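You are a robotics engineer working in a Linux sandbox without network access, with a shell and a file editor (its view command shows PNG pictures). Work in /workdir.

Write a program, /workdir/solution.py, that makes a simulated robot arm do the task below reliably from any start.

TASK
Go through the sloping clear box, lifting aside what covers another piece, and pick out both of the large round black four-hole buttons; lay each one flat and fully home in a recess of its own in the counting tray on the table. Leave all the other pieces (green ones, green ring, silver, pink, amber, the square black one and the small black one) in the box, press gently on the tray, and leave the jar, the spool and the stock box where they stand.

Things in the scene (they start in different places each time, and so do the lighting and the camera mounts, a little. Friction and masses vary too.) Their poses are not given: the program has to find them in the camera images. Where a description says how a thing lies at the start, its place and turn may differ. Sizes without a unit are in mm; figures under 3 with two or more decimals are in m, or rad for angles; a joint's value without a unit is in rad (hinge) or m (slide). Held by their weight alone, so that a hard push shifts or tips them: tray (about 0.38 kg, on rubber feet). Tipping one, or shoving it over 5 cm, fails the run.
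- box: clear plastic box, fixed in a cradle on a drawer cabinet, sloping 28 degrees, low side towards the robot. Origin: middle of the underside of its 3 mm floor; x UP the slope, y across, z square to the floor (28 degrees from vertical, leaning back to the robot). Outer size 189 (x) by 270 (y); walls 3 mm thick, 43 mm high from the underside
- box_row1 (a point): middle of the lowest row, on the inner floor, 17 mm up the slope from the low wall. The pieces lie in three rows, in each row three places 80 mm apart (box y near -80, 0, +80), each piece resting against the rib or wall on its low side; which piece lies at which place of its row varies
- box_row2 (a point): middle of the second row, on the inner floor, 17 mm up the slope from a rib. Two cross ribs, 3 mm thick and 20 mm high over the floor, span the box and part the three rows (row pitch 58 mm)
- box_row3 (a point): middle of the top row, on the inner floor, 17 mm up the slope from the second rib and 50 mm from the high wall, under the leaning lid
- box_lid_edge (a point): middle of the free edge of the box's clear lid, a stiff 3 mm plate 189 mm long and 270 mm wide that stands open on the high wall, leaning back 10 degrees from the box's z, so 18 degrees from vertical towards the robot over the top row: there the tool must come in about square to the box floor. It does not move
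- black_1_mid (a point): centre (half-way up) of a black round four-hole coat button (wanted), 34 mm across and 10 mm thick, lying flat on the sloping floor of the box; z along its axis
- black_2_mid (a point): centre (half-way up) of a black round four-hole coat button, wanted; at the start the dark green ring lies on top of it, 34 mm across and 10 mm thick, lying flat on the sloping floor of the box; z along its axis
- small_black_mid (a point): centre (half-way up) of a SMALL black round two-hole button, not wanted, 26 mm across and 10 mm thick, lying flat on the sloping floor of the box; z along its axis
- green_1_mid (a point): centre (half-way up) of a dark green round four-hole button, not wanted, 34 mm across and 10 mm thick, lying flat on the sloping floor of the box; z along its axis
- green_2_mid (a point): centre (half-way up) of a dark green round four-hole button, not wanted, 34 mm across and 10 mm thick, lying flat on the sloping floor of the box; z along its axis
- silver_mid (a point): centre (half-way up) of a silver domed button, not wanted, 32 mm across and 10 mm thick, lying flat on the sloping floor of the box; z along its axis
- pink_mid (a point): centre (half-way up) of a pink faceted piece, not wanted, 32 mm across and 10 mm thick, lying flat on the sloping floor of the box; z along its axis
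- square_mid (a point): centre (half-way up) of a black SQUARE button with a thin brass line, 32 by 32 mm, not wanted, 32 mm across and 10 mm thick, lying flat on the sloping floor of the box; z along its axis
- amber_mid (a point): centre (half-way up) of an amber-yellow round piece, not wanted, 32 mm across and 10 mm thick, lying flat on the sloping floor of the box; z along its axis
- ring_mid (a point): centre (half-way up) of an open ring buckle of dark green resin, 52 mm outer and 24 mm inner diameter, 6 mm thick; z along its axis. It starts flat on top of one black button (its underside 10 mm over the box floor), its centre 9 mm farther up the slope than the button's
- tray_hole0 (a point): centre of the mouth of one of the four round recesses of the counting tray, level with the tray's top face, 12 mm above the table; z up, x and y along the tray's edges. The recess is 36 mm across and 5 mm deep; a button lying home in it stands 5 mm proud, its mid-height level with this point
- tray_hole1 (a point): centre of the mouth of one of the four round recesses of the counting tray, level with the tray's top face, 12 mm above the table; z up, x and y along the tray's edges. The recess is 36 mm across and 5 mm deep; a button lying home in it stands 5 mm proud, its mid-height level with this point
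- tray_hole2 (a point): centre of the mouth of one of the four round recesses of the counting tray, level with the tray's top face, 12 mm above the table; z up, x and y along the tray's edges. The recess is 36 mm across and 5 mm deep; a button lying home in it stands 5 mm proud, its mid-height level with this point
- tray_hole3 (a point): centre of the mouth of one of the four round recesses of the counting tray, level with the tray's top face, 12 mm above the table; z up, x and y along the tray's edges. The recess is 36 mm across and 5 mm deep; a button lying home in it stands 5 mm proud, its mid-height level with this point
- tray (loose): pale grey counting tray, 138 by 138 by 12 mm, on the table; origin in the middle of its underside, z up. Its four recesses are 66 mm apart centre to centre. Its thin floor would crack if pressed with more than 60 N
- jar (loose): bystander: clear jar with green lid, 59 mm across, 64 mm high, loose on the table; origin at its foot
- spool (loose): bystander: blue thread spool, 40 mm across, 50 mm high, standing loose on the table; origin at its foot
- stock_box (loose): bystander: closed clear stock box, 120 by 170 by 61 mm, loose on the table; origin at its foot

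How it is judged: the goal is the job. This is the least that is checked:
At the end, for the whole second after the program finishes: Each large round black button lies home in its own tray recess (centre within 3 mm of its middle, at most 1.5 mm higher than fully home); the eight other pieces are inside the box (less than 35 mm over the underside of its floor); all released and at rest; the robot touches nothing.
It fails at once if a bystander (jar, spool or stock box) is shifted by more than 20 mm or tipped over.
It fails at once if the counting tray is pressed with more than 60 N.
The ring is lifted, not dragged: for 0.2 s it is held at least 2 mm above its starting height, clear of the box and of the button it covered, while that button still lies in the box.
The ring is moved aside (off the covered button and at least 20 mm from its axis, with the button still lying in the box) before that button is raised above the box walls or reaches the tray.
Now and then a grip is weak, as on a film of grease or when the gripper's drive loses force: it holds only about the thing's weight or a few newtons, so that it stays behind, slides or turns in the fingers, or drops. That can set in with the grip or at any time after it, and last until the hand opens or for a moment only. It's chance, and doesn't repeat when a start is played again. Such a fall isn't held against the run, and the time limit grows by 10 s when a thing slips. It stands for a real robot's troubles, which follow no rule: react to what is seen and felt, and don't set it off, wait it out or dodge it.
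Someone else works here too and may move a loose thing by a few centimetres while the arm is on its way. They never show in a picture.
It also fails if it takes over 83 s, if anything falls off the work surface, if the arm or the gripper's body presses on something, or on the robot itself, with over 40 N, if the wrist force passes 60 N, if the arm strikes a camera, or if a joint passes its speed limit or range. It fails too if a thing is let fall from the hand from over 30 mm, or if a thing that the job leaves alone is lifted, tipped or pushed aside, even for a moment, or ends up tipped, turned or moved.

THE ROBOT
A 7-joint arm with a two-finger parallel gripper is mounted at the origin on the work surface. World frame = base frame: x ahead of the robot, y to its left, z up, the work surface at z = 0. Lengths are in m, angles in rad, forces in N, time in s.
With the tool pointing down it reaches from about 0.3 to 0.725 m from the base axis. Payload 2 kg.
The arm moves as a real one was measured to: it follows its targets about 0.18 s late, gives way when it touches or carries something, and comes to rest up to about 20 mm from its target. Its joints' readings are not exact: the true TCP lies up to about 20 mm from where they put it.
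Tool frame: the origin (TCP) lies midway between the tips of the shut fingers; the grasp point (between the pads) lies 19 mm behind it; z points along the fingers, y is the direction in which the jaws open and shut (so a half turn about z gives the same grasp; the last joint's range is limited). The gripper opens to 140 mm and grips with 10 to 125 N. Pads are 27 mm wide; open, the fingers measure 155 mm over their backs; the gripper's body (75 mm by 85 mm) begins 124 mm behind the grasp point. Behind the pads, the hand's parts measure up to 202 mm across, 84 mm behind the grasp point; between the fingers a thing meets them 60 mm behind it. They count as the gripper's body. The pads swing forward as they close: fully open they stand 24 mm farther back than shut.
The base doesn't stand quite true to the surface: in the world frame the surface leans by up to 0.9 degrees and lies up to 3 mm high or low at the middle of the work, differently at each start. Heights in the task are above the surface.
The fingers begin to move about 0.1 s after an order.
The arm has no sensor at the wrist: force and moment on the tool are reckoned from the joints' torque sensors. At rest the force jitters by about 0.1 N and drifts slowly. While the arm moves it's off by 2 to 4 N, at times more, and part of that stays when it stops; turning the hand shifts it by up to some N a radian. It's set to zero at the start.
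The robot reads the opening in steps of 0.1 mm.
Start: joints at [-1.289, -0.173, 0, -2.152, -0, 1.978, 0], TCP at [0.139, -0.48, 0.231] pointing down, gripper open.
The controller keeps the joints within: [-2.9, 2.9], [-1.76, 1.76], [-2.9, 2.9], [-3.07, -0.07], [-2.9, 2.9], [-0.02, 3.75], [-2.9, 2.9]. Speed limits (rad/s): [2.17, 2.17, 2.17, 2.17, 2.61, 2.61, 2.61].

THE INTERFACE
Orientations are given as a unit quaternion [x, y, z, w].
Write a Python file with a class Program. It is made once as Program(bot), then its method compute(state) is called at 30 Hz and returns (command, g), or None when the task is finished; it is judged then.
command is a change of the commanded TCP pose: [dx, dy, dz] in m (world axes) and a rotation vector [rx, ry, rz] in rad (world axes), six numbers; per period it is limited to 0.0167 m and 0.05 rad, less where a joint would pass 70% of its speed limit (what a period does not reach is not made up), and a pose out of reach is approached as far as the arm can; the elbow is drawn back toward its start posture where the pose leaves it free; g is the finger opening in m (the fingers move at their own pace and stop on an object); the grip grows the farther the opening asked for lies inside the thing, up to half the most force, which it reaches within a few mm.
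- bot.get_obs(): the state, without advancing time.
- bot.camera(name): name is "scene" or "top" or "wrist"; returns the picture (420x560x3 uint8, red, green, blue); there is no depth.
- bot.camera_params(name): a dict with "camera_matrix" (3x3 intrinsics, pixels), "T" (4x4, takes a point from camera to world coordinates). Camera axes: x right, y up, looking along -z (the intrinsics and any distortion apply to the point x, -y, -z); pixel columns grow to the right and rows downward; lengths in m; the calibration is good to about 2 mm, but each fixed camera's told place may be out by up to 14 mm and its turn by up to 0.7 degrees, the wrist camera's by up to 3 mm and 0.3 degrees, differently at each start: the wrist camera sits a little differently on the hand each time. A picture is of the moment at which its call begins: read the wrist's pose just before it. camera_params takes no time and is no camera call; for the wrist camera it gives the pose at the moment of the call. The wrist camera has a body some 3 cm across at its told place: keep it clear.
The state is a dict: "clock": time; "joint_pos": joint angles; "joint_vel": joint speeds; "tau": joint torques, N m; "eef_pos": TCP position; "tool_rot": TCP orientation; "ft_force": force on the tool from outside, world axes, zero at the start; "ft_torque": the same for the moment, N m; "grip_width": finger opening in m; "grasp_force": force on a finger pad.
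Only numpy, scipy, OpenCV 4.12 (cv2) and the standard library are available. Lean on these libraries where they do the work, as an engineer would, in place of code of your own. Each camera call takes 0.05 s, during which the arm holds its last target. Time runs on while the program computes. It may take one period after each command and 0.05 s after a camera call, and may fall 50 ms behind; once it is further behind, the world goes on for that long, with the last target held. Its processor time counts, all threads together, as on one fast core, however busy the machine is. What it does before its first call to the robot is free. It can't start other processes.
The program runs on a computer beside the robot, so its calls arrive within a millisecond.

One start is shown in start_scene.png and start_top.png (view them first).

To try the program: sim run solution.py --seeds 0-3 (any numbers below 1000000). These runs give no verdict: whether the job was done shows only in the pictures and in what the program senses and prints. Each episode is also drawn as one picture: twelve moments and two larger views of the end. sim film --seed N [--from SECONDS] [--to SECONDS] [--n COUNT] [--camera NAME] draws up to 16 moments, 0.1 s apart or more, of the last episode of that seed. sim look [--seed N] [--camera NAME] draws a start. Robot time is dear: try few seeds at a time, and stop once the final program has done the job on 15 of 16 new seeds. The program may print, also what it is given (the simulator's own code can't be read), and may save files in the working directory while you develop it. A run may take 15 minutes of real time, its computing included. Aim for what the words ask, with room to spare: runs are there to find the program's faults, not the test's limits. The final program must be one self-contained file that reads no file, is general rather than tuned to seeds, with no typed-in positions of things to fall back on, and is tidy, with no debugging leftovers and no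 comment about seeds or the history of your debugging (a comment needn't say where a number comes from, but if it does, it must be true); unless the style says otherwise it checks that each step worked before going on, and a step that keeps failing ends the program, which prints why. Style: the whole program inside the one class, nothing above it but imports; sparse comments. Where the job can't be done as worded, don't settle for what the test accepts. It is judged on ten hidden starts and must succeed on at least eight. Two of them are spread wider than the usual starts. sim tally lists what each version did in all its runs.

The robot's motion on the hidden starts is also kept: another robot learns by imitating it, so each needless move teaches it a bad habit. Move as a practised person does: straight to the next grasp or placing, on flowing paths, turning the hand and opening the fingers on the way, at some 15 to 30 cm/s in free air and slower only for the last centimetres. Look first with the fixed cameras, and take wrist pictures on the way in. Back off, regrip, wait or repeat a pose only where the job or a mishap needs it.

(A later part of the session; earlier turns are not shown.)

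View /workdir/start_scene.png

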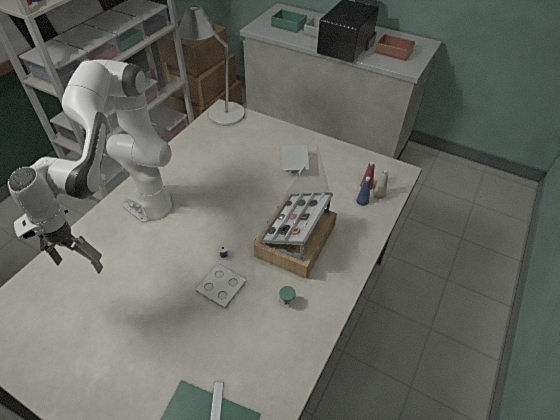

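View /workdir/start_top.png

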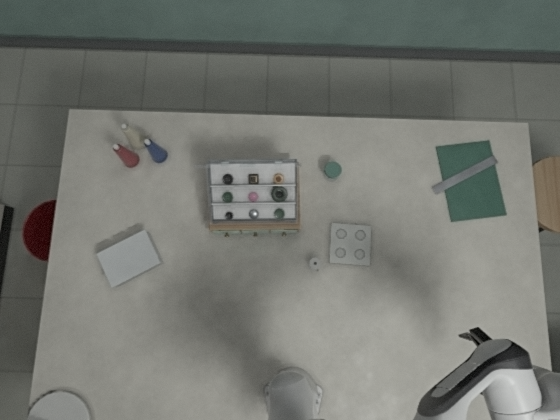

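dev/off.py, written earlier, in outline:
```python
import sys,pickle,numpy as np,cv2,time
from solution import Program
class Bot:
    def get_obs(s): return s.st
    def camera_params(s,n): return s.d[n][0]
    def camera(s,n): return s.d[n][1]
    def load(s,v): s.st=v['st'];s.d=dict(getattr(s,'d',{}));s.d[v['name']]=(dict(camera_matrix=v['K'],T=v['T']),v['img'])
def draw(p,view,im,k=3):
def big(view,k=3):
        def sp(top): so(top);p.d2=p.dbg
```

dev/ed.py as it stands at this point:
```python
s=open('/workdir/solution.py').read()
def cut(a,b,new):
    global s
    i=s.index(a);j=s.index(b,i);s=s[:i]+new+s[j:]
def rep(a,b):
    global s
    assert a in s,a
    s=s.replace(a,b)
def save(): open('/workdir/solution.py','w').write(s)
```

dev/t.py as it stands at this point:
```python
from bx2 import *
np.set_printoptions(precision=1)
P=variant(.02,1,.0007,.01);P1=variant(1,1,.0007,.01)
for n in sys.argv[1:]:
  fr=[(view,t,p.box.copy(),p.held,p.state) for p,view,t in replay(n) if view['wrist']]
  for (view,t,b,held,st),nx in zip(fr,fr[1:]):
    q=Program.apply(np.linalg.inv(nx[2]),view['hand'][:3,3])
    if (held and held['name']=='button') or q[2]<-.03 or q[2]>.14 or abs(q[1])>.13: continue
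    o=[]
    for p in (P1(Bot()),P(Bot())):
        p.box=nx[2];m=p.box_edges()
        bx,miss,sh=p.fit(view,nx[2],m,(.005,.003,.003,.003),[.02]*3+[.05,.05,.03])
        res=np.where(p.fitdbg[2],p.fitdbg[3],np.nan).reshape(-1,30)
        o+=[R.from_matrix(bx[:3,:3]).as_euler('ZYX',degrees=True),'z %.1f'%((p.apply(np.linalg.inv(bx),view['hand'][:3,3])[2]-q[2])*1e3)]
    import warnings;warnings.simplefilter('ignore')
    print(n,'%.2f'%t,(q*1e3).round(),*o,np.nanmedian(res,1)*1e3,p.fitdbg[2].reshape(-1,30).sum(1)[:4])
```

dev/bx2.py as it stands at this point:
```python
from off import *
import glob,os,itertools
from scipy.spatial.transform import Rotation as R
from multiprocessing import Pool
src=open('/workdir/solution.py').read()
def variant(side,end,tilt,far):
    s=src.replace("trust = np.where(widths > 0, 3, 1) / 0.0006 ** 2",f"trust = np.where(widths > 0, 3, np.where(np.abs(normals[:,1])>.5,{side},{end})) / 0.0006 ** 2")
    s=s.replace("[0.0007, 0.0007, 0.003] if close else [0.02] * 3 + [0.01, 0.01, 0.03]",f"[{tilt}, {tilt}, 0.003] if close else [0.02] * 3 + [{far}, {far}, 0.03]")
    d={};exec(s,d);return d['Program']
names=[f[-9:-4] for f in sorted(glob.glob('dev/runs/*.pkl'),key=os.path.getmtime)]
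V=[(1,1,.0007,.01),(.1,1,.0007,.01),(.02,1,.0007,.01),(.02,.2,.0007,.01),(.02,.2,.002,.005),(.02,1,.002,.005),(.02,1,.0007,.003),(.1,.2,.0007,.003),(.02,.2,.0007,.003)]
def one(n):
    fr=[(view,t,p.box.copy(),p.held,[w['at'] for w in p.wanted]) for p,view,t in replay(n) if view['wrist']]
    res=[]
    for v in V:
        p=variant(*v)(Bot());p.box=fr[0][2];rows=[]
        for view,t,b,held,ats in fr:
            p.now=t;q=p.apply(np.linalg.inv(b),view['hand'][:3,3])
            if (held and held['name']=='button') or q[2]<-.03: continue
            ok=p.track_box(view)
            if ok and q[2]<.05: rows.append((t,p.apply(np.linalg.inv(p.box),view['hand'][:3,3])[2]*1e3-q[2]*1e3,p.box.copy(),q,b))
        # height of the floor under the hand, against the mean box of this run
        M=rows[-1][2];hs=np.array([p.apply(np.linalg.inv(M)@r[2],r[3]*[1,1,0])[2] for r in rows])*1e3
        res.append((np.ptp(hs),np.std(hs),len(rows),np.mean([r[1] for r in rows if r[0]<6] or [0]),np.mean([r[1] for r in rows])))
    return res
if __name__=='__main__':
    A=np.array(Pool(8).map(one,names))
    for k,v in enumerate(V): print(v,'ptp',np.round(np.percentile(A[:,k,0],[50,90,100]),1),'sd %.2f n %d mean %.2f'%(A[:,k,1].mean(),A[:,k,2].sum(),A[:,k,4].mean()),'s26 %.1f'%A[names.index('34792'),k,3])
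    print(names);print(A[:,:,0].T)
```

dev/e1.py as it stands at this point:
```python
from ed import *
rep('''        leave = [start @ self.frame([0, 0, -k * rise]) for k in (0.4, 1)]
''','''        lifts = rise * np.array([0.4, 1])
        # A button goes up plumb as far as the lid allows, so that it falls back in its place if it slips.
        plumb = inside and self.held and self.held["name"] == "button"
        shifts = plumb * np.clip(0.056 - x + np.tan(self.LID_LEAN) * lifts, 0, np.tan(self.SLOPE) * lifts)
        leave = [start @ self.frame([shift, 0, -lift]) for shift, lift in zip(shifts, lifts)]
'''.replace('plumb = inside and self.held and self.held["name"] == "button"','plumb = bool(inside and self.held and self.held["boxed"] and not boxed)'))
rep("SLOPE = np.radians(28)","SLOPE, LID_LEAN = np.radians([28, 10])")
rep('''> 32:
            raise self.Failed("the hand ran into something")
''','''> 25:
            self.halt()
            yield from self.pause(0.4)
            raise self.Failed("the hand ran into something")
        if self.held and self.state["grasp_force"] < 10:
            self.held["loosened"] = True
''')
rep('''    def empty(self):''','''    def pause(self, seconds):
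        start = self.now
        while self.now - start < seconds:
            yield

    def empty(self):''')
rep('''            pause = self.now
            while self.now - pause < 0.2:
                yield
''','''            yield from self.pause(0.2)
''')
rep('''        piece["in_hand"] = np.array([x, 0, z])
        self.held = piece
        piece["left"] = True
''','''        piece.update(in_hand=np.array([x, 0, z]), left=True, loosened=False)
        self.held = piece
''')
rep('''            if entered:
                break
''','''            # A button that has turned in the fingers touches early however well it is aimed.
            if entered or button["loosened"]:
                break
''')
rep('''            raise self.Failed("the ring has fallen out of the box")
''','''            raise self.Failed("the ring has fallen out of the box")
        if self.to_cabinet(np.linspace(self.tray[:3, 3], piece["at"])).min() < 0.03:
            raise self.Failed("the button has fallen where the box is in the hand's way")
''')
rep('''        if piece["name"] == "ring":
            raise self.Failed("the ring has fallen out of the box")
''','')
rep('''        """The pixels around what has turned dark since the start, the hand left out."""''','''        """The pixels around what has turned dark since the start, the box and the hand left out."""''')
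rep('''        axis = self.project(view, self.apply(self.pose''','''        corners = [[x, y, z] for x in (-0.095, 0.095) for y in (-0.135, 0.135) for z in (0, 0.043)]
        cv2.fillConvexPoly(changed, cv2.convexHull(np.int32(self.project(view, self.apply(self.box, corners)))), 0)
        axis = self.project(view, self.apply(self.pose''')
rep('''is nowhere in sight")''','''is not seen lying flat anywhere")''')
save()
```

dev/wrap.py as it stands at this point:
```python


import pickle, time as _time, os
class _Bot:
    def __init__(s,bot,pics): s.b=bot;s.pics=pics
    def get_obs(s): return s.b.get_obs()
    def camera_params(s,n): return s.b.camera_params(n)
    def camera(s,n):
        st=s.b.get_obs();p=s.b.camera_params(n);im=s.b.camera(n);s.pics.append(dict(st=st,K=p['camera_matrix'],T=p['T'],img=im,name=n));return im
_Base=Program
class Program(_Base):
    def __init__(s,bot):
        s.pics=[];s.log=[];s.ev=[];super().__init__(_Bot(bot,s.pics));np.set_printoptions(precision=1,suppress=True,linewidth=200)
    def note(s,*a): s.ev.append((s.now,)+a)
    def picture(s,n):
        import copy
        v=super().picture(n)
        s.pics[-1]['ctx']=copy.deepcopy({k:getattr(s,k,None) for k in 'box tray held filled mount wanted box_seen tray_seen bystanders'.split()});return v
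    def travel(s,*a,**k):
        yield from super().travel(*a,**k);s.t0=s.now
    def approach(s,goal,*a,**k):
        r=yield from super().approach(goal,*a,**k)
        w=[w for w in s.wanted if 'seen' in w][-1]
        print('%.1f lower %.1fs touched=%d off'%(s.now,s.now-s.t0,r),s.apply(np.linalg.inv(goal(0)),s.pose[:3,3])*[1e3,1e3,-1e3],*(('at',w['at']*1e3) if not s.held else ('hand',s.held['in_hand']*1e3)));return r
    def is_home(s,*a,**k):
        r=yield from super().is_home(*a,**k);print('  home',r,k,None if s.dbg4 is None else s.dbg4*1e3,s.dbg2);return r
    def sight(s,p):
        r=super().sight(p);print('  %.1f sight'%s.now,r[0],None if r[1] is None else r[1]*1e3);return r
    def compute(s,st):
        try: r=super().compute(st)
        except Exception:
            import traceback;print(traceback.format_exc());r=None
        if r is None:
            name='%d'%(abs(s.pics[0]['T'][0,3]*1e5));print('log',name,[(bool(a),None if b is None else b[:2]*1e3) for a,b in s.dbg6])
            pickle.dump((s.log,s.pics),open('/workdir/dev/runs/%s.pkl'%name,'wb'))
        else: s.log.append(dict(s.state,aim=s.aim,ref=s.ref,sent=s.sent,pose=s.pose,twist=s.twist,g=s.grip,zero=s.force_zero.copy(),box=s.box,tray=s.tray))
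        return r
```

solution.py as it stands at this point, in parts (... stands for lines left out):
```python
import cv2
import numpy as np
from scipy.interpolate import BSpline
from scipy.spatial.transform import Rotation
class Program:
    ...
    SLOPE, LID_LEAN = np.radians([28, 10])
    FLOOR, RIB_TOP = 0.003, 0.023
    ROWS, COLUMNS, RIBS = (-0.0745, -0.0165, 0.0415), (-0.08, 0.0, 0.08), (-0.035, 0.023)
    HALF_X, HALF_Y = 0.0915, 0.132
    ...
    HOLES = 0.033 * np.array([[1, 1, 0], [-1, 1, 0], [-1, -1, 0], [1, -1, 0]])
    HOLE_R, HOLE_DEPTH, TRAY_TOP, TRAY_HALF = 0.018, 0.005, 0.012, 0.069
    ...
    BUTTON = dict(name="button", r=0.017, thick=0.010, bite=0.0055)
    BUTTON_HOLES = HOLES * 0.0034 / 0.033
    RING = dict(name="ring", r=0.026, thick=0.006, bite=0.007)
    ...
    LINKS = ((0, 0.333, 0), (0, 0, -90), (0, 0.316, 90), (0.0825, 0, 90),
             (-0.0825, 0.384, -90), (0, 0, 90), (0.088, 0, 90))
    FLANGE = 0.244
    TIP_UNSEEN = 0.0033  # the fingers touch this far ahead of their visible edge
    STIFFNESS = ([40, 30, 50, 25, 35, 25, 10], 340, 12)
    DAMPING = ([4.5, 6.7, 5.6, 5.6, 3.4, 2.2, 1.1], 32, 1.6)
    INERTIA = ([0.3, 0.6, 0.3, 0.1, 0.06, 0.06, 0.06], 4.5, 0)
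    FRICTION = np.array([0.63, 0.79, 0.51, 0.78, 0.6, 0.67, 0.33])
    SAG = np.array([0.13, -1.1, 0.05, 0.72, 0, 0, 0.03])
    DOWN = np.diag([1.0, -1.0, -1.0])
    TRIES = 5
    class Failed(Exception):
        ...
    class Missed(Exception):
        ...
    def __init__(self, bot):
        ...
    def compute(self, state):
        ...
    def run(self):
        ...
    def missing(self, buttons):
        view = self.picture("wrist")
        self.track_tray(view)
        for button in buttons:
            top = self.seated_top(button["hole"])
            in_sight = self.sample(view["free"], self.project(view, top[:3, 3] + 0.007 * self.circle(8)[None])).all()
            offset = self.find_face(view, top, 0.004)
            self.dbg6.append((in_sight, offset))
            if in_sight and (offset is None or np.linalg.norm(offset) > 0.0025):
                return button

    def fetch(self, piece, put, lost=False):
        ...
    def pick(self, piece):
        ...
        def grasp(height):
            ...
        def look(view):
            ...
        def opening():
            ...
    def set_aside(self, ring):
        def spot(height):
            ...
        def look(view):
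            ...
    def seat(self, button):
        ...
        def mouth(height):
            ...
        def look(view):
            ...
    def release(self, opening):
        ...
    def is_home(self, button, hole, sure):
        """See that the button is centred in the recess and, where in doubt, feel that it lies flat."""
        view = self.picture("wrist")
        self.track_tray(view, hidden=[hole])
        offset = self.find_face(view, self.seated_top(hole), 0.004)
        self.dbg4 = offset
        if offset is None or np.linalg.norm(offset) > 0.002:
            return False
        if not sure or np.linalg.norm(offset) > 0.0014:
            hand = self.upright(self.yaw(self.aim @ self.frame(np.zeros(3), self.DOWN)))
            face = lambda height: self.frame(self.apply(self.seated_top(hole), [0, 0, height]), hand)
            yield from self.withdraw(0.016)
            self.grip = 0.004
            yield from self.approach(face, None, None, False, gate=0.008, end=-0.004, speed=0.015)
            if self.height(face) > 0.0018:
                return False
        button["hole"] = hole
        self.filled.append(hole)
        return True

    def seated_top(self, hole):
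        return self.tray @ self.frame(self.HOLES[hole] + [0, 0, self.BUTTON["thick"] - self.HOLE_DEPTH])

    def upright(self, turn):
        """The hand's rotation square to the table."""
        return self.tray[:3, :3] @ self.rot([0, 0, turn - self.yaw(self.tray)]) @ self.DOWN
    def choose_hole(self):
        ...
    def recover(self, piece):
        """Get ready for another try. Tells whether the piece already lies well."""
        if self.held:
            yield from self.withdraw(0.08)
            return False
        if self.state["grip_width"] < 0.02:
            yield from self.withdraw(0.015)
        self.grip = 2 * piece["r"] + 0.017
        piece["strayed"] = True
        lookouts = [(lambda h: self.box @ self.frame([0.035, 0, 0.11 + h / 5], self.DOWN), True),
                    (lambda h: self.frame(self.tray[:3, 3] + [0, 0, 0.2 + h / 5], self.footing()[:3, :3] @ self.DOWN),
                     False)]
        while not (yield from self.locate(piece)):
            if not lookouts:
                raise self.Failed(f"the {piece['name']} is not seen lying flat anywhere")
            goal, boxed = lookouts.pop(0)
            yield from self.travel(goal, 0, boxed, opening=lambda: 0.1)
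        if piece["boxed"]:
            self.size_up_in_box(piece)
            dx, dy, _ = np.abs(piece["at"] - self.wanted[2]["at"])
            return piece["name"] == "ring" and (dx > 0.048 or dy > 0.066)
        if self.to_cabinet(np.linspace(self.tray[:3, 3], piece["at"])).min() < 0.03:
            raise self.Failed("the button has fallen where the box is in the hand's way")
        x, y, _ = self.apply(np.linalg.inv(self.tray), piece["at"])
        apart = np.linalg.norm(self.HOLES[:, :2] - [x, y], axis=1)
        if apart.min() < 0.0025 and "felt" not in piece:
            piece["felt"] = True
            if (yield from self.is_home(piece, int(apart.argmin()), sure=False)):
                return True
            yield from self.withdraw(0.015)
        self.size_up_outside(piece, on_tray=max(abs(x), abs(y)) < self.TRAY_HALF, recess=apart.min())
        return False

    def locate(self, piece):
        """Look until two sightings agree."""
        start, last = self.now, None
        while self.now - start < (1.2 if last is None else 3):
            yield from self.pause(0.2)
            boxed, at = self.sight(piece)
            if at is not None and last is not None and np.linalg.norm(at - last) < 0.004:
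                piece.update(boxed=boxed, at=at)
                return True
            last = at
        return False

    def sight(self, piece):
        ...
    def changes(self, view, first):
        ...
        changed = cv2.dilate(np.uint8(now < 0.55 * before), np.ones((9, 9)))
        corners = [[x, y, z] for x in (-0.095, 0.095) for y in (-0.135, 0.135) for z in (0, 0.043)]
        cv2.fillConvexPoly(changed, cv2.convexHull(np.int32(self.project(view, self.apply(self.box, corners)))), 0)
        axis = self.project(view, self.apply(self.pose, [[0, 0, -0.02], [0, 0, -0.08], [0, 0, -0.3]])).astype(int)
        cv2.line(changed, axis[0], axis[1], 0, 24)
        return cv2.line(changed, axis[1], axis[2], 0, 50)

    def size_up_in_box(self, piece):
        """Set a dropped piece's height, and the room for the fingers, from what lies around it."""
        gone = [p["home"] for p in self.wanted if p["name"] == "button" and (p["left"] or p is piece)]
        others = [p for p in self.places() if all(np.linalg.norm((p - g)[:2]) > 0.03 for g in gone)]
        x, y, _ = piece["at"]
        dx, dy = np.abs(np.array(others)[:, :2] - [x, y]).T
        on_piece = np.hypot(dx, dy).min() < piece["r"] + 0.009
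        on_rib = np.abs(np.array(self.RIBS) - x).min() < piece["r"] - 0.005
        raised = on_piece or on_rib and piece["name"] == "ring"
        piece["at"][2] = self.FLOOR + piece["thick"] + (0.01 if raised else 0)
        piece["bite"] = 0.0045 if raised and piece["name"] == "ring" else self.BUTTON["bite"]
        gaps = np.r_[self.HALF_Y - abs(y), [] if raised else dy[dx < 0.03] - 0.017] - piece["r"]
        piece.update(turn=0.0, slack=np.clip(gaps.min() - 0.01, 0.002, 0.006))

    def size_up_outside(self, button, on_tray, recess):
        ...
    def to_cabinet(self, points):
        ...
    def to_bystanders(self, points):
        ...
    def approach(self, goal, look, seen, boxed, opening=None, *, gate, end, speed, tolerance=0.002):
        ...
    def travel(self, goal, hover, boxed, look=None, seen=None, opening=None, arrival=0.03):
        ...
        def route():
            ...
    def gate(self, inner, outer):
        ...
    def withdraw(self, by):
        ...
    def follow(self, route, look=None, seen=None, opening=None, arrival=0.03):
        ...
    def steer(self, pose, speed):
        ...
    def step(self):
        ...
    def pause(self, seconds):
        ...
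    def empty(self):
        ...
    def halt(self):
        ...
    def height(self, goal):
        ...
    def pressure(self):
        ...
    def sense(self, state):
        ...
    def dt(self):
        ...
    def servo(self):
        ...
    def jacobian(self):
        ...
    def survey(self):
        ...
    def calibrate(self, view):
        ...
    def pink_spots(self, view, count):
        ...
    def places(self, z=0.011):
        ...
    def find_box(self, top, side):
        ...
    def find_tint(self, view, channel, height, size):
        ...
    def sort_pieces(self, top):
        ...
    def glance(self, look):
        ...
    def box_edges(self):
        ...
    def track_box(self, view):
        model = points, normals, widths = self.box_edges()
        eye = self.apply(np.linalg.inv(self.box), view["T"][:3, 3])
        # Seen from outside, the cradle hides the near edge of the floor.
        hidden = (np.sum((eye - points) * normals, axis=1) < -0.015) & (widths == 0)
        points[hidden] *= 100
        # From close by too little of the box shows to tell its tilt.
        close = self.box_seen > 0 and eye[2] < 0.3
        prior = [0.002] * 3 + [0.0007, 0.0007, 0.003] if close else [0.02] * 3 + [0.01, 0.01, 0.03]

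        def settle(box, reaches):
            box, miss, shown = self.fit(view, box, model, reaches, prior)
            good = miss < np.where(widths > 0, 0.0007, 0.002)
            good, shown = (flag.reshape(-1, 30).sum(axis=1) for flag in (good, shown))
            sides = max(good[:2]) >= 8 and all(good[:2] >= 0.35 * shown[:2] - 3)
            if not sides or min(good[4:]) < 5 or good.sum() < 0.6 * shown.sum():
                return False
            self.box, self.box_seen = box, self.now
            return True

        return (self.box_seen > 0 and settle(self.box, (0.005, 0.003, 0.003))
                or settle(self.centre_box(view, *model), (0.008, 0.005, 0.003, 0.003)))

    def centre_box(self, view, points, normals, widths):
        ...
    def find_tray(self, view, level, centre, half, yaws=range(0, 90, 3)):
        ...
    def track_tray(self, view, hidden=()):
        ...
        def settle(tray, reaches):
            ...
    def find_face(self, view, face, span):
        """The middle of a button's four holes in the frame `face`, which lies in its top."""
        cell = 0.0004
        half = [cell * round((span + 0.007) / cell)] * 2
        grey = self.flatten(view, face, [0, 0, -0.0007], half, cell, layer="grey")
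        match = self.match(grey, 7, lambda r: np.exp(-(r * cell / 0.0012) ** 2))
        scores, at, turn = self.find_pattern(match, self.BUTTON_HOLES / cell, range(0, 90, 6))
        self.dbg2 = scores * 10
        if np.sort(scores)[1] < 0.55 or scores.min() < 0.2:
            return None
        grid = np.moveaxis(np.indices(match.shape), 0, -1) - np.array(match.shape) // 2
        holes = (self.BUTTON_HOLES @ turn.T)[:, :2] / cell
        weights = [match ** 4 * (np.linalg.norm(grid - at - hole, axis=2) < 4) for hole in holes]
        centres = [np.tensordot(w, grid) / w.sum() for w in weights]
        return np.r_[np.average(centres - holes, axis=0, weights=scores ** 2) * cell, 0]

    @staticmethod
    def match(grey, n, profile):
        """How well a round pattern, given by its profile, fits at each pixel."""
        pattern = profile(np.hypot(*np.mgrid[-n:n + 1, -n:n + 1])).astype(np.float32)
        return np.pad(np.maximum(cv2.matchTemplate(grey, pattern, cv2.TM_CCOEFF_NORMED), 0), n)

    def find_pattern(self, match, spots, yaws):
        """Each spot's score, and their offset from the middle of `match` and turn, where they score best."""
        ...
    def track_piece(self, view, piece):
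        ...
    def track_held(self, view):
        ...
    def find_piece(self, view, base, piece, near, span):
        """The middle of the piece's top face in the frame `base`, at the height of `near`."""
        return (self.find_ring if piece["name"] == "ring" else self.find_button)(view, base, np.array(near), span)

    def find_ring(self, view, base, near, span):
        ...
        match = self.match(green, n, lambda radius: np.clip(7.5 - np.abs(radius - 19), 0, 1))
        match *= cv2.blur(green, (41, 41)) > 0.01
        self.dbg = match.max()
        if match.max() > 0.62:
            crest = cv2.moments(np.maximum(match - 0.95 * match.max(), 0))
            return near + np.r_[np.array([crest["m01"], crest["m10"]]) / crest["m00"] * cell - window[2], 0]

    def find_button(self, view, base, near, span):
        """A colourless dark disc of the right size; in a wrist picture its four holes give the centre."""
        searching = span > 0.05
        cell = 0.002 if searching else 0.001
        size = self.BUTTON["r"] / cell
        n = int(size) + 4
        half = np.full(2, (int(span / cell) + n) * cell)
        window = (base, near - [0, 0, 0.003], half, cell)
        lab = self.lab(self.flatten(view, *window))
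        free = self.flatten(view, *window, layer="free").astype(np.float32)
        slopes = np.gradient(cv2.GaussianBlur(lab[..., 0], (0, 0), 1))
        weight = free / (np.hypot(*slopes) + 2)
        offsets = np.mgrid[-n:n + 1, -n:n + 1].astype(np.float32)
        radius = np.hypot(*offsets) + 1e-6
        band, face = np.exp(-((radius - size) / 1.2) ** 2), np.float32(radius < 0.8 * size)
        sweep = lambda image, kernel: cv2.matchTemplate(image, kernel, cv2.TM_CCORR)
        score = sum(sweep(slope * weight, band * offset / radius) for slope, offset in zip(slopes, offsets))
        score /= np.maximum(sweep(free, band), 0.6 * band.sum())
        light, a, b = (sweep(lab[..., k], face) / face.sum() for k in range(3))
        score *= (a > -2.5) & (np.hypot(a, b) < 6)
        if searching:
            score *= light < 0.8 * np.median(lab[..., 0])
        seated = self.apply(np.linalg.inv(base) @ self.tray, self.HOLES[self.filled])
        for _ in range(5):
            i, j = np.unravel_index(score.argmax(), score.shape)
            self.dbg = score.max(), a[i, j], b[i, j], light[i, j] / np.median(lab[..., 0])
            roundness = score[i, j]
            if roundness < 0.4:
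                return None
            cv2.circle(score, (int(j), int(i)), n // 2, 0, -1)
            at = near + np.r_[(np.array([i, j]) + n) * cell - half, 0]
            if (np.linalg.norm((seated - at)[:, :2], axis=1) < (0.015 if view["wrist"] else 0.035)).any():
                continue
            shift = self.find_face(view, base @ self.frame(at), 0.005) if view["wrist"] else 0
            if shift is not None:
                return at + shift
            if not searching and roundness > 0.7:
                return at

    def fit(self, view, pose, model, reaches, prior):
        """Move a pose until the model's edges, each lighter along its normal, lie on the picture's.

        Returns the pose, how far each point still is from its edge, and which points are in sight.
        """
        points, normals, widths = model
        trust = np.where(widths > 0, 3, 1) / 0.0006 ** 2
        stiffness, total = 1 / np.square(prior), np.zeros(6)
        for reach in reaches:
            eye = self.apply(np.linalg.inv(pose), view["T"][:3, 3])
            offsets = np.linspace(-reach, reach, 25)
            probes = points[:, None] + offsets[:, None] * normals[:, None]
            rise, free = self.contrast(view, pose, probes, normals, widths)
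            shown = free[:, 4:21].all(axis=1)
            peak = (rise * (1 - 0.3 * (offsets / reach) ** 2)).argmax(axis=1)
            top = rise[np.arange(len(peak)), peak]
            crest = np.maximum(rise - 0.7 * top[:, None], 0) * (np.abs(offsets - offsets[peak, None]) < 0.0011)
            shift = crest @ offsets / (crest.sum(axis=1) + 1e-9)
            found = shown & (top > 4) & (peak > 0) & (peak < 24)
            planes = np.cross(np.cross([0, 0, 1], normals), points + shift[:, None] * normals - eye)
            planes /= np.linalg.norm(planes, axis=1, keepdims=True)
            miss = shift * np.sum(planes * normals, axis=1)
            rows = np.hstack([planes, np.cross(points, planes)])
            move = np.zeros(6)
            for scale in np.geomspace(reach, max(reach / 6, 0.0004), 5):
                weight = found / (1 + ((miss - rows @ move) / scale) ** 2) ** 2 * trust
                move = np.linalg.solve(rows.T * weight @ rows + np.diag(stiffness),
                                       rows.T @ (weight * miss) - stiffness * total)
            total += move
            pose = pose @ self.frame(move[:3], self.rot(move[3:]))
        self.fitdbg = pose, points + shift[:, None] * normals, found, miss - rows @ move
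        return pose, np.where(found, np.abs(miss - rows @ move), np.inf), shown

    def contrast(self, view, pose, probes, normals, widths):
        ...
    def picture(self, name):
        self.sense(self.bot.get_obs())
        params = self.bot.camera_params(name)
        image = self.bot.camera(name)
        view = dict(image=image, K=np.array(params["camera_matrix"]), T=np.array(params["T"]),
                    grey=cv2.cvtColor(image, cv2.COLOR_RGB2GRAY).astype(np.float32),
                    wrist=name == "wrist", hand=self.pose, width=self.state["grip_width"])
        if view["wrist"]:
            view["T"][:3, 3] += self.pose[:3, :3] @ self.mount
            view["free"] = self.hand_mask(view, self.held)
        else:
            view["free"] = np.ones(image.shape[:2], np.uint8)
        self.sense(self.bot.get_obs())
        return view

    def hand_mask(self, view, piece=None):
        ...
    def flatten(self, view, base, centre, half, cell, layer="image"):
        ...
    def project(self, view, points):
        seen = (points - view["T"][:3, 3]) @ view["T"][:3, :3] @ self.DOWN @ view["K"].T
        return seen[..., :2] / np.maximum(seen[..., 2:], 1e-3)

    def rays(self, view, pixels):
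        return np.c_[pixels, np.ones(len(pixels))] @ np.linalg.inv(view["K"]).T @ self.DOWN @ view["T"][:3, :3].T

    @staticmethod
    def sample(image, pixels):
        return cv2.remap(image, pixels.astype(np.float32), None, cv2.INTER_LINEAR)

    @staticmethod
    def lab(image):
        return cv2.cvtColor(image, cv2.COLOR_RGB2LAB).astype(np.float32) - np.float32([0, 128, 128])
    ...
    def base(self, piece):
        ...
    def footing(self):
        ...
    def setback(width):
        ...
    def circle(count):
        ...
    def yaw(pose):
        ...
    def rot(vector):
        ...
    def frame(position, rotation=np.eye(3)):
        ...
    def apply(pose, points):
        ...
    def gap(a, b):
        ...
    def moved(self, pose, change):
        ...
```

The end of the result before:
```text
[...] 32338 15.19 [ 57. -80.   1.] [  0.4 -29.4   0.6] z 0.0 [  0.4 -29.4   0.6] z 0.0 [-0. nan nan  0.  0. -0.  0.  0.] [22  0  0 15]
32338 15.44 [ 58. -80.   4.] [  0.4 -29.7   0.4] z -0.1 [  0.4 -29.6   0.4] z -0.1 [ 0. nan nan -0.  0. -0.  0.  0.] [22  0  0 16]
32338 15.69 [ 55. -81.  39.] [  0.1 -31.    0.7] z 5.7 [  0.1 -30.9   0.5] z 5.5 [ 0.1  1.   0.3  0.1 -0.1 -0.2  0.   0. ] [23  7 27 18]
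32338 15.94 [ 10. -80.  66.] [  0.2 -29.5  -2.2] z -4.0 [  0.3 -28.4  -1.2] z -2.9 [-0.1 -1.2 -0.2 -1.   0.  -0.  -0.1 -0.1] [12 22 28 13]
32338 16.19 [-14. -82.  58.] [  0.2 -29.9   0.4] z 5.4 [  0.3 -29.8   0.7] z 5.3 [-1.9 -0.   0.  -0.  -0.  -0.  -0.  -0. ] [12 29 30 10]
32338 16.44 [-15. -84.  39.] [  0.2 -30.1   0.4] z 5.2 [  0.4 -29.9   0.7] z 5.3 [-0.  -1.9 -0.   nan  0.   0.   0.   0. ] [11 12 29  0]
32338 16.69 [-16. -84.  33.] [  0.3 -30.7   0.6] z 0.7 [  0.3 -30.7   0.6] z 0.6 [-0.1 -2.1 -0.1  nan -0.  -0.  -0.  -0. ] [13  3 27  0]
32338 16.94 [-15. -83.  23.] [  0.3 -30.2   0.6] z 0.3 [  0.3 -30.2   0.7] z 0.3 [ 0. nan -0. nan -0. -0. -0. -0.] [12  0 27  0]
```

```bash
cd /workdir && cat > dev/bx2.py <<'E'
from off import *
import glob,os,itertools
from scipy.spatial.transform import Rotation as R
from multiprocessing import Pool
src=open('/workdir/solution.py').read()
def variant(side,pos,slow,fast,v):
    s=src.replace("trust = np.where(widths > 0, 3, 1) / 0.0006 ** 2",f"trust = np.where(widths > 0, 3, np.where(np.abs(normals[:,1])>.5,{side},1)) / 0.0006 ** 2")
    if pos: s=s.replace("prior = [0.002] * 3 + [0.0007, 0.0007, 0.003] if close else [0.02] * 3 + [0.01, 0.01, 0.03]",f"tilt={slow} if view['speed']<{v} else {fast};prior = [{pos} if close else .02]*3+[tilt,tilt,.005 if close else .03]")
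    d={};exec(s,d);return d['Program']
names=[f[-9:-4] for f in sorted(glob.glob('dev/runs/*.pkl'),key=os.path.getmtime)]
V=[(1,0,0,0,0)]+[(s,.005,a,b,v) for s in (1,.2) for a,b in ((.002,.002),(.003,.001),(.003,.003),(.006,.002)) for v in (.15,)]+[(.2,.01,.003,.002,.2)]
def one(n):
    fr=[]
    for p,view,t in replay(n):
        if not view['wrist']: continue
        view['speed']=np.linalg.norm(p.jacobian()@p.state['joint_vel']*[1,1,1,.25,.25,.25]);fr.append((view,t,p.box.copy(),p.held))
    p=variant(.3,0,0,0,0)(Bot());use=[];E=[]
    for (view,t,b,held),nx in zip(fr,fr[1:]):
        q=p.apply(np.linalg.inv(nx[2]),view['hand'][:3,3])
        if (held and held['name']=='button') or q[2]<-.03: continue
        key=view['speed']<.07 and .012<q[2]<.035 and abs(q[1])<.1
        use.append([view,t,key,nx[2]])
        if view['speed']<.15 and .012<q[2]<.09 and abs(q[1])<.1: E.append(R.from_matrix(p.fit(view,nx[2],p.box_edges(),(.005,.003,.003,.003),[.02]*3+[.05,.05,.03])[0][:3,:3]).as_euler('ZYX'))
    Rm=R.from_euler('ZYX',np.median(E,0)).as_matrix()
    for u in use:
        if u[2]: u[3]=p.fit(u[0],p.frame(u[3][:3,3],Rm),p.box_edges(),(.005,.003,.003,.003),[.02]*3+[1e-5,1e-5,.03])[0]
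    res=[]
    for v in V:
        p=variant(*v)(Bot());p.box=fr[0][2];e=[];k=0
        for view,t,key,ref in use:
            p.now=t;k+=p.track_box(view)
            if key: e.append((p.apply(np.linalg.inv(p.box),view['hand'][:3,3])-p.apply(np.linalg.inv(ref),view['hand'][:3,3]))[2]*1e3)
        res.append((np.abs(e).max(),np.sqrt(np.mean(np.square(e))),k))
    return res,np.degrees(np.median(E,0))
if __name__=='__main__':
    out=Pool(8).map(one,names);A=np.array([o[0] for o in out]);T=np.array([o[1] for o in out]);print(T.mean(0),T.std(0))
    for k,v in enumerate(V): print(v,'max',np.round(np.percentile(A[:,k,0],[50,90,100]),1),'rms %.2f n %d'%(A[:,k,1].mean(),A[:,k,2].sum()))
    print(A[:,:,0].T)
E
time python3 dev/bx2.py
```

```text
[  8.6 -29.4  -0.2] [6.6 0.6 0.6]
(1, 0, 0, 0, 0) max [0.5 1.5 6.1] rms 0.46 n 754
(1, 0.005, 0.002, 0.002, 0.15) max [0.6 1.6 4.1] rms 0.49 n 750
(1, 0.005, 0.003, 0.001, 0.15) max [0.5 1.3 4.2] rms 0.42 n 749
(1, 0.005, 0.003, 0.003, 0.15) max [0.4 1.  2.8] rms 0.30 n 745
(1, 0.005, 0.006, 0.002, 0.15) max [0.4 1.6 2.7] rms 0.33 n 746
(0.2, 0.005, 0.002, 0.002, 0.15) max [0.7 1.9 3. ] rms 0.56 n 747
(0.2, 0.005, 0.003, 0.001, 0.15) max [0.5 1.2 3.5] rms 0.40 n 741
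(0.2, 0.005, 0.003, 0.003, 0.15) max [0.4 0.9 1.7] rms 0.24 n 738
(0.2, 0.005, 0.006, 0.002, 0.15) max [0.5 0.7 0.9] rms 0.25 n 742
(0.2, 0.01, 0.003, 0.002, 0.2) max [0.5 0.9 2.4] rms 0.30 n 741
[[0.5 1.5 0.6 0.4 0.5 0.6 0.8 0.7 1.  1.8 0.4 0.5 0.4 0.2 0.4 0.6 1.5 0.3 0.5 0.1 0.  0.2 0.1 6.1 0.3]
 [1.1 1.  1.2 0.9 0.6 0.4 0.3 1.9 0.8 0.8 0.5 0.5 0.6 0.3 0.5 0.6 4.1 0.4 0.6 0.3 0.6 0.5 0.1 2.8 0.6]
 [0.6 1.  0.9 0.6 1.  0.4 0.2 0.3 0.5 0.5 0.4 0.4 0.5 0.3 0.6 0.3 4.2 0.2 0.5 0.3 0.  1.4 0.1 2.7 0.2]
 [0.4 0.6 0.9 0.4 1.1 0.4 0.2 0.4 0.2 0.7 0.4 0.4 0.5 0.3 0.2 0.3 1.4 0.2 0.4 0.2 0.  0.9 0.  2.8 0.2]
 [0.5 0.4 1.  0.5 1.7 0.6 0.2 0.3 1.4 0.4 0.3 0.4 0.6 0.6 0.3 0.4 2.  0.2 0.5 0.2 0.1 0.6 0.  2.7 0.3]
 [1.6 1.1 1.5 1.1 0.4 0.3 0.5 2.  1.6 0.4 0.3 0.7 0.4 0.6 0.7 1.4 3.  0.7 0.7 0.4 0.7 0.7 0.2 2.6 1.5]
 [0.9 0.9 0.9 0.7 0.2 0.5 0.3 0.3 0.9 0.4 0.3 0.2 0.5 0.4 0.6 0.5 3.5 0.4 0.5 0.3 0.1 1.4 0.1 2.3 0.7]
 [0.5 0.4 0.9 0.5 0.8 0.5 0.3 0.3 0.3 0.1 0.2 0.2 0.5 0.4 0.3 0.4 1.  0.2 0.3 0.3 0.  0.9 0.  1.7 0.6]
 [0.5 0.4 0.5 0.5 0.9 0.8 0.2 0.3 0.4 0.5 0.2 0.2 0.6 0.7 0.2 0.5 0.8 0.1 0.5 0.2 0.1 0.7 0.  0.7 0.5]
 [0.8 0.8 0.9 0.6 0.8 0.5 0.3 0.3 0.6 0.2 0.2 0.2 0.5 0.4 0.5 0.4 2.4 0.3 0.4 0.3 0.  0.6 0.  1.6 0.6]]

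real	0m41.109s
user	2m25.745s
sys	0m2.404s
```

```bash
cd /workdir/dev && cat > e1.py <<'E'
from ed import *
cut('''        # From close by too little''','''            good = miss <''','''        # A picture taken at speed is skewed, so it has less say in the tilt.
        speed = np.linalg.norm(self.jacobian() @ self.state["joint_vel"] * np.repeat([1, 0.25], 3))
        shift, turn = (0.005, 0.005) if self.box_seen > 0 and eye[2] < 0.3 else (0.02, 0.03)
        prior = [shift] * 3 + [0.006 if speed < 0.15 else 0.002] * 2 + [turn]
        trust = np.repeat([0.2, 0.2, 1, 1, 3, 3, 3, 3], 30)

        def settle(box, reaches):
            box, miss, shown = self.fit(view, box, model, reaches, prior, trust)
''')
rep("def fit(self, view, pose, model, reaches, prior):","def fit(self, view, pose, model, reaches, prior, trust=1):")
rep('''        trust = np.where(widths > 0, 3, 1) / 0.0006 ** 2
        stiffness, total = 1 / np.square(prior), np.zeros(6)''','''        stiffness, total = np.square(0.0006 / np.array(prior)), np.zeros(6)''')
rep('''    @staticmethod
    def match(''','''    def find_rim(self, view, face):
        """The middle of a button's outline in the frame `face`."""
        radius, normals = self.BUTTON["r"], self.circle(60)
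        facing = normals @ self.apply(np.linalg.inv(face), view["T"][:3, 3]) > radius
        points = radius * normals - np.outer(np.where(facing, self.LO, self.HI), [0, 0, 1])
        pose, miss, _ = self.fit(view, face, (points, normals, 0), (0.005, 0.003, 0.0015), [0.01] * 2 + [1e-6] * 4)
        if np.sum(miss < 0.0007) > 15:
            return self.apply(np.linalg.inv(face), pose[:3, 3])

    @staticmethod
    def match(''')
rep("centres = [np.tensordot(w, grid) / w.sum() for w in weights]","centres = [np.tensordot(w, grid) / (w.sum() + 1e-9) for w in weights]")
save()
E
python3 e1.py; cd ..; cat > dev/t.py <<'E'
from off import *
import glob,os
np.set_printoptions(precision=2)
names=[f[-9:-4] for f in sorted(glob.glob('dev/runs/*.pkl'),key=os.path.getmtime)]
C={'held':[],'box':[],'home':[]}
for n in names:
    for p,view,t in replay(n):
        if not view['wrist']: continue
        v=dict(view,free=p.hand_mask(view));sp=np.linalg.norm(p.jacobian()@p.state['joint_vel']*[1,1,1,.25,.25,.25]);b=[w for w in p.wanted if 'seen' in w]
        if p.held and p.held['name']=='button': k,top='held',view['hand']@p.frame(p.held['in_hand'],p.DOWN)
        elif not p.held and b and b[-1]['name']=='button' and b[-1]['boxed'] and sp<.1: k,top='box',p.box@p.frame(b[-1]['at'])
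        elif not p.held and p.pose[2,3]<.05: k,top='home',p.seated_top(np.linalg.norm(p.apply(p.tray,p.HOLES)-p.pose[:3,3],axis=1).argmin())
        else: continue
        d=p.find_face(view,top,.005)
        if d is not None: C[k].append((v,top@p.frame(d)))
for lo,hi in ((.0085,.0015),(.01,.001),(.009,.002),(.01,.002),(.008,.003)):
    p.LO,p.HI=lo,hi
    for k,c in C.items():
        E=[p.find_rim(v,top@p.frame([.002,-.001,0])) for v,top in c];ok=np.array([e[:2] for e in E if e is not None])*1e3+[2,-1]
        print(lo,hi,k,len(ok),len(c),'x',np.percentile(ok[:,0],[2,10,50,90,98]),'y',np.percentile(ok[:,1],[2,50,98]))
E
python3 dev/t.py
```

```text
0.0085 0.0015 held 382 392 x [-0.76  0.15  0.64  1.58  1.99] y [-1.55 -0.17  0.92]
0.0085 0.0015 box 211 211 x [-1.18 -0.95 -0.22  0.06  0.47] y [-0.7  -0.03  0.72]
0.0085 0.0015 home 45 45 x [-1.29 -0.95 -0.28  0.18  0.7 ] y [-0.71 -0.01  1.3 ]
0.01 0.001 held 369 392 x [-0.98  0.09  0.84  2.01  2.32] y [-1.7  -0.23  1.19]
0.01 0.001 box 211 211 x [-1.42 -1.15 -0.36 -0.12  0.33] y [-0.82  0.01  1.03]
0.01 0.001 home 45 45 x [-1.01 -0.82 -0.25  0.14  0.53] y [-0.51  0.03  0.9 ]
0.009 0.002 held 385 392 x [-0.88  0.3   0.78  1.64  2.08] y [-1.54 -0.14  0.79]
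0.009 0.002 box 211 211 x [-1.03 -0.76 -0.12  0.22  0.64] y [-0.77 -0.06  0.91]
0.009 0.002 home 45 45 x [-1.19 -0.88 -0.18  0.4   0.8 ] y [-0.75 -0.15  1.19]
0.01 0.002 held 381 392 x [-0.52  0.38  0.87  1.92  2.31] y [-1.66 -0.2   0.95]
0.01 0.002 box 211 211 x [-1.03 -0.78 -0.14  0.21  0.64] y [-0.92 -0.03  1.04]
0.01 0.002 home 45 45 x [-1.11 -0.8  -0.1   0.33  0.9 ] y [-0.7  -0.17  0.97]
0.008 0.003 held 392 392 x [-0.51  0.42  0.92  1.33  1.52] y [-1.14 -0.06  0.49]
0.008 0.003 box 211 211 x [-0.7  -0.39  0.22  0.59  0.92] y [-0.92 -0.04  1.06]
0.008 0.003 home 45 45 x [-1.31 -1.17 -0.14  0.72  0.97] y [-0.89 -0.26  1.31]
```

```bash
cd /workdir/dev && cat > e1.py <<'E'
from ed import *
rep("self.LO, self.HI","0.008, 0.003")
rep('''        """The middle of a button's outline in the frame `face`."""''','''        """The middle of a button's outline: less exact, but an upturned button shows no holes."""''')
rep('''        offset = self.find_face(view, self.seated_top(hole), 0.004)
        self.dbg4 = offset
        if offset is None or np.linalg.norm(offset) > 0.002:
            return False
        if not sure or np.linalg.norm(offset) > 0.0014:
''','''        offset = self.dbg4 = self.off_centre(view, button, hole)
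        if offset > 0.003:
            return False
        if not sure or offset > 0.0014:
''')
rep('''    def seated_top(self''','''    def off_centre(self, view, button, hole):
        offset = self.find_face(view, self.seated_top(hole), 0.004)
        if offset is None and button["strayed"]:
            offset = self.find_rim(view, self.seated_top(hole))
        return np.inf if offset is None else np.linalg.norm(offset)

    def seated_top(self''')
rep('''            offset = self.find_face(view, top, 0.004)
            self.dbg6.append((in_sight, offset))
            if in_sight and (offset is None or np.linalg.norm(offset) > 0.0025):
''','''            self.dbg6.append((in_sight, self.off_centre(view, button, button["hole"])))
            if in_sight and self.off_centre(view, button, button["hole"]) > 0.003:
''')
cut('''        lookouts = [(lambda h''','''        if piece["boxed"]:
            self.size_up''','''        yield from self.search(piece)
''')
cut('''    def locate(self''','''    def size_up_in_box''','''    def search(self, piece):
        """Look from where the hand is, then from over the box and the tray, and last with the fixed cameras."""
        level = self.footing()[:3, :3] @ self.DOWN
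        lookouts = [(lambda h: self.box @ self.frame([0.06, 0, 0.11 + h / 10], self.DOWN), True),
                    (lambda h: self.frame(self.tray[:3, 3] + [0, 0, 0.2 + h / 10], level), False)]
        if self.to_cabinet(self.pose[None, :3, 3])[0] > 0.05:
            lookouts.reverse()
        while not (yield from self.locate(piece, "wrist")):
            if not lookouts:
                for camera in ("top", "scene"):
                    if (yield from self.locate(piece, camera)):
                        return
                raise self.Failed(f"the {piece['name']} is not seen lying flat anywhere")
            goal, boxed = lookouts.pop(0)
            yield from self.travel(goal, 0, boxed, opening=lambda: 0.1)

    def locate(self, piece, camera):
        """Look until two sightings agree."""
        start, last = self.now, None
        while self.now - start < (0.8 if last is None else 3):
            yield from self.pause(0.2)
            boxed, at = self.sight(piece, self.picture(camera))
            if at is not None and last is not None and np.linalg.norm(at - last) < 0.004:
                piece.update(boxed=boxed, at=at)
                return True
            last = at
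        return False

    def sight(self, piece, view):
        """Whether the piece lies in the box, and where."""
        if view["name"] == "wrist":
            self.track_box(view)
            at = self.find_piece(view, self.box, piece, [0, 0, 0.015], 0.125)
            if at is not None and abs(at[0]) < self.HALF_X:
                return True, at
            self.track_tray(view)
        else:
            self.keep_changes(view, self.first_views[view["name"]])
        if piece["name"] == "ring":
            return False, None
        corners = [[x, y, z] for x in (-0.095, 0.095) for y in (-0.135, 0.135) for z in (0, 0.043)]
        cv2.fillConvexPoly(view["free"], cv2.convexHull(np.int32(self.project(view, self.apply(self.box, corners)))), 0)
        near = np.r_[(self.tray[:2, 3] + self.box[:2, 3]) / 2, self.tray[2, 3]]
        return False, self.find_button(view, np.eye(4), piece, near, 0.32)

    def keep_changes(self, view, first):
        """Leave free only the pixels around what has turned dark since the start, and is not the hand."""
        now, before = (cv2.blur(v["grey"], (3, 3)) for v in (view, first))
        view.update(T=first["T"], free=cv2.dilate(np.uint8(now < 0.55 * before), np.ones((9, 9))))
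        axis = self.project(view, self.apply(self.pose, [[0, 0, -0.02], [0, 0, -0.08], [0, 0, -0.3]])).astype(int)
        cv2.line(view["free"], axis[0], axis[1], 0, 24)
        cv2.line(view["free"], axis[1], axis[2], 0, 50)

    def others(self, piece):
        """The places in the box that other pieces still take."""
        gone = [p["home"] for p in self.wanted if p["name"] == "button" and (p["left"] or p is piece)]
        return np.array([p for p in self.places() if all(np.linalg.norm((p - g)[:2]) > 0.03 for g in gone)])

''')
cut('''        gone = [p["home"] for p in self.wanted if p["name"] == "button" and (p["left"] or p is piece)]
        others =''','''        on_piece''','''        x, y, _ = piece["at"]
        dx, dy = np.abs(self.others(piece)[:, :2] - [x, y]).T
''')
rep('''        gaps = np.r_[self.HALF_Y - abs(y), [] if raised else dy[dx < 0.03] - 0.017] - piece["r"]
        piece.update(turn=0.0, slack=np.clip(gaps.min() - 0.01, 0.002, 0.006))
''','''        room = np.r_[self.HALF_Y - abs(y), [] if raised else dy[dx < 0.03] - 0.016].min() - piece["r"]
        if room < 0.005:
            raise self.Failed(f"the {piece['name']} has fallen where there is no room for the fingers")
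        piece.update(turn=0.0, slack=np.clip(room - 0.01, 0.002, 0.006))
''')
rep('''            self.size_up_in_box(piece)
            dx, dy, _ = np.abs(piece["at"] - self.wanted[2]["at"])
            return piece["name"] == "ring" and (dx > 0.048 or dy > 0.066)
''','''            dx, dy, _ = np.abs(piece["at"] - self.wanted[2]["at"])
            if piece["name"] == "ring" and (dx > 0.048 or dy > 0.066):
                return True
            self.size_up_in_box(piece)
            return False
''')
rep('''        return (self.find_ring if piece["name"] == "ring" else self.find_button)(view, base, np.array(near), span)
''','''        if piece["name"] == "ring":
            return self.find_ring(view, base, np.array(near), span)
        return self.find_button(view, base, piece, np.array(near), span)
''')
rep("def find_button(self, view, base, near, span):","def find_button(self, view, base, button, near, span):")
cut('''            if (np.linalg.norm((seated - at)''','''    def fit(''','''            close_to = lambda points, reach: (np.linalg.norm((points - at)[:, :2], axis=1) < reach).any()
            if close_to(seated, 0.015 if wrist else 0.035):
                continue
            shift = self.find_face(view, base @ self.frame(at), 0.005) if wrist else 0
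            if shift is None and roundness > 0.6 and not (base is self.box and close_to(self.others(button), 0.014)):
                shift = self.find_rim(view, base @ self.frame(at))
            if shift is not None:
                return at + shift

''')
rep("        searching = span > 0.05\n",'        searching, wrist = span > 0.05, view["name"] == "wrist"\n')
rep('''wrist=name == "wrist", hand''','name=name, hand')
rep('''if view["wrist"]:''','if name == "wrist":')
save()
E
python3 e1.py; cd ..; sed -i "s/view\['wrist'\]/(view['name']=='wrist')/" dev/*.py; sed -i "s/None if s.dbg4 is None else s.dbg4\*1e3/'%.1f'%(s.dbg4*1e3)/; s/def sight(s,p):/def sight(s,p,v):/; s/super().sight(p);print('  %.1f sight'%s.now/super().sight(p,v);print('  %.1f sight'%s.now,v['name']/; s/None if b is None else b\[:2\]\*1e3/round(float(b)*1e3,1)/" dev/wrap.py
cat > dev/t.py <<'E'
from off import *
for n,a,k in (('33638',6.1,0),('34792',21.1,2),('32954',6.4,0),('32068',8.2,0),('36536',18.5,2)):
    for p,view,t in replay(n):
        if view['name']=='wrist' and a<t<a+1.3:
            p.now=t;t0=time.time();r=p.sight(p.wanted[k],view);print(n,'%.2f'%t,r[0],None if r[1] is None else r[1]*1e3,np.round(p.dbg,2)*10,'%.2f s'%(time.time()-t0))
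# no stray button: nothing must be found
import glob,os
bad=tot=0
for f in sorted(glob.glob('dev/runs/*.pkl'),key=os.path.getmtime)[:18]:
    for i,(p,view,t) in enumerate(replay(f[-9:-4])):
        if i%2==0 and view['name']=='wrist' and p.held and p.held['name']=='button' and (p.held is p.wanted[2] or p.held.get('left') and not p.filled):
            p.now=t;r=p.sight(p.held,view);tot+=1
            if r[1] is not None: bad+=1;print('false',f[-9:-4],'%.2f'%t,r[0],r[1]*1e3,np.round(p.dbg,2)*10)
print(bad,tot)
E
python3 dev/t.py
```

```text
33638 6.25 True [ 40.2 -89.1  15. ] [ 6.1  3.4 10.2  5.6] 0.18 s
33638 6.70 True [ 40.  -89.6  15. ] [ 6.6  4.3 10.3  4.9] 0.06 s
33638 7.11 False None [ 4.4 15.2 37.   7.6] 0.09 s
34792 21.22 True [  21.1 -124.5   15. ] [ 5.1 -5.9 24.6  7.9] 0.02 s
34792 21.62 False None [ 3.7  5.2 44.1  5.9] 0.07 s
34792 22.06 False None [ 3.8  4.1 42.   6.3] 0.07 s
32954 6.51 True [ -33.3 -116.3   15. ] [ 6.3 -1.6 18.2  7.2] 0.05 s
32954 6.87 False None [  4.4 -17.   44.6   7.6] 0.09 s
32954 7.12 True [ -33.7 -114.3   15. ] [ 6.4 -3.  18.4  6.8] 0.04 s
32954 7.38 True [ -32.7 -116.1   15. ] [ 6.2 -1.2 17.7  7. ] 0.04 s
32954 7.62 False None [ 4.1  1.  31.9  5.8] 0.09 s
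32068 8.34 False [ 587.1 -359.2   17. ] [9.  2.9 9.  2.3] 0.07 s
32068 8.61 False [ 587.  -359.1   17. ] [9.1 2.4 9.1 2.1] 0.07 s
32068 8.66 False [ 587.  -359.1   16.9] [9.1 1.9 8.9 2.1] 0.07 s
36536 18.68 True [-17.  -82.8  15. ] [ 7.6  4.8 20.8  6.8] 0.02 s
36536 18.96 True [-17.1 -82.5  15. ] [ 7.5  4.6 21.6  7.2] 0.02 s
36536 19.04 True [-17.1 -82.5  15. ] [ 7.6  4.8 21.4  7. ] 0.02 s
36536 19.29 True [-17.1 -82.7  15. ] [ 7.6  4.5 21.5  6.8] 0.02 s
36536 19.54 True [-17.  -82.1  15. ] [ 7.5  3.8 21.1  6.9] 0.02 s
36536 19.79 True [-17.3 -81.9  15. ] [ 7.4  5.  21.   6.8] 0.04 s
false 32098 26.02 False [ 344.4 -110.4   15.2] [  6.8  17.2 -55.2   5.8]
false 36365 7.61 False [ 645.7 -238.4   22.2] [ 6.  -0.6 29.7  6.4]
false 36365 21.11 False [557.7  20.9  23. ] [ 6.2  7.2 26.6  5.5]
false 29633 7.33 False [ 764.9 -151.7   21. ] [  6.5 -23.8  17.    5.5]
false 29633 7.83 False [ 747.3 -158.7   19.9] [ 6.4 -4.9 15.7  6.3]
false 29633 8.82 False [ 602.  -242.    17.6] [  7.  -11.7  22.9   5.3]
false 29633 22.76 False [ 762.1 -147.8   20.4] [ 6.4 -8.3 13.7  5.6]
false 29633 23.26 False [ 745.1 -153.9   19.7] [ 6.2 -3.9 14.4  6.7]
false 32563 8.20 False [412.9 -69.1  14.8] [ 6.2  0.6 16.1  6.2]
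false 32563 8.70 False [408.9 -59.9  13.8] [  7.1  17.1 -56.6   4.1]
false 32563 23.67 False [ 741.4 -158.8   14.9] [ 6.3 -3.2 22.8  5.9]
false 32563 24.17 False [407.5 -57.3  13.5] [  7.2  16.6 -57.2   3.9]
false 32603 21.61 True [-80.7 -16.9  15. ] [ 8.   3.2 12.2  4.8]
false 36693 7.08 False [395.6 -80.1  21.8] [  7.1  16.9 -55.    5.9]
false 36693 7.58 False [ 554.1 -410.4   19.5] [ 6.5 -7.4 46.6  7.3]
false 36693 22.91 True [-75.9 -13.   15. ] [ 8.1  0.5 29.7  6.2]
false 36693 23.41 False [400.4 -83.   22.1] [  8.   12.  -39.4   4.4]
false 35430 7.66 False [378.8 -77.7  21.1] [ 7.7 -6.3 34.3  6.9]
false 35430 8.66 False [ 692.7 -185.9   20.8] [ 6.2 -8.1 35.5  8. ]
false 30979 22.68 False [ 394.2 -406.6   14.7] [ 6.4 -3.9 31.4  7.8]
false 31713 21.24 True [-74.4 -93.3  15. ] [ 7.6  1.1 10.1  7.2]
false 34475 7.57 False [367.4 -59.   12. ] [7.2 4.2 6.7 5.6]
false 34475 8.07 False [361.9 -56.9  23.3] [  7.9  16.1 -53.2   4.1]
false 34475 21.37 False [369.9 -71.8  21.7] [ 6.1 -4.1 44.9  6.9]
false 34475 21.87 False [365.  -59.9  24.7] [  7.6   7.9 -13.    5.2]
false 33572 19.90 False [ 765.6 -133.    25.1] [  6.1 -24.3  30.7   6.6]
false 33572 21.90 False [ 655.7 -263.3   22.3] [ 6.1 -7.5 31.6  7.2]
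false 36163 7.67 False [ 366.7 -124.6   12. ] [ 7.3  1.  20.4  7.3]
false 36163 8.17 False [ 366.4 -113.1   19.9] [  7.2  10.9 -16.8   5.9]
false 36163 8.67 False [ 364.8 -108.2   19. ] [  7.8  18.4 -53.5   6.3]
false 36163 23.23 False [ 363.7 -115.1   19.1] [6.8 6.9 3.  6.5]
false 36163 23.73 False [ 364.8 -109.7   18.7] [  6.8  19.  -56.8   6. ]
false 32338 6.53 True [42.1 66.5 15. ] [ 6.2 11.2 57.3  7.8]
false 32338 7.03 False [ 728.3 -157.2   15. ] [  6.5 -19.4  14.7   6.8]
false 32338 8.03 False [ 528.9 -163.1   14. ] [ 6.5 -9.4 21.6  6.9]
false 32338 18.59 False [ 738.8 -151.7   17.5] [ 6.5 -7.6 14.   5.9]
false 32338 19.09 False [ 733.3 -156.8   17.1] [  6.3 -18.6  12.6   6.2]
false 32338 20.09 False [ 517.8 -232.6   12.6] [  6.4 -10.3  23.4   7.4]
false 32338 20.59 False [ 517.4 -228.6   12.9] [ 6.7 -9.4 20.8  6.4]
false 34415 6.29 False [ 732.6 -168.7   12. ] [  6.7 -23.4   2.6   5.8]
false 34415 6.79 False [ 381.9 -106.3   16.4] [ 6.4  5.  -6.3  6.4]
false 34415 7.29 False [ 382.  -100.9   15.6] [  6.9  17.4 -54.9   6.4]
false 34415 19.36 False [380.9 -99.2  15.2] [  7.7  15.2 -46.2   4.9]
false 34112 20.11 True [-75.7 -90.8  15. ] [ 8.2 -1.   8.8  4.6]
false 32096 8.52 False [ 522.7 -351.4   18.9] [ 6.1 -1.  27.7  7.6]
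false 32096 25.32 True [ -77.6 -100.    15. ] [ 7.   5.5 18.5  6.2]
false 32096 25.82 False [397.2 -59.4  20.4] [  6.2  12.8 -19.2   5.3]
false 33545 21.52 False [394.5 -61.3  26.3] [  6.3  13.4 -52.7   5.5]
48 150
/workdir/solution.py:839: RuntimeWarning: divide by zero encountered in scalar divide
  self.dbg = score.max(), a[i, j], b[i, j], light[i, j] / np.median(lab[..., 0])
```

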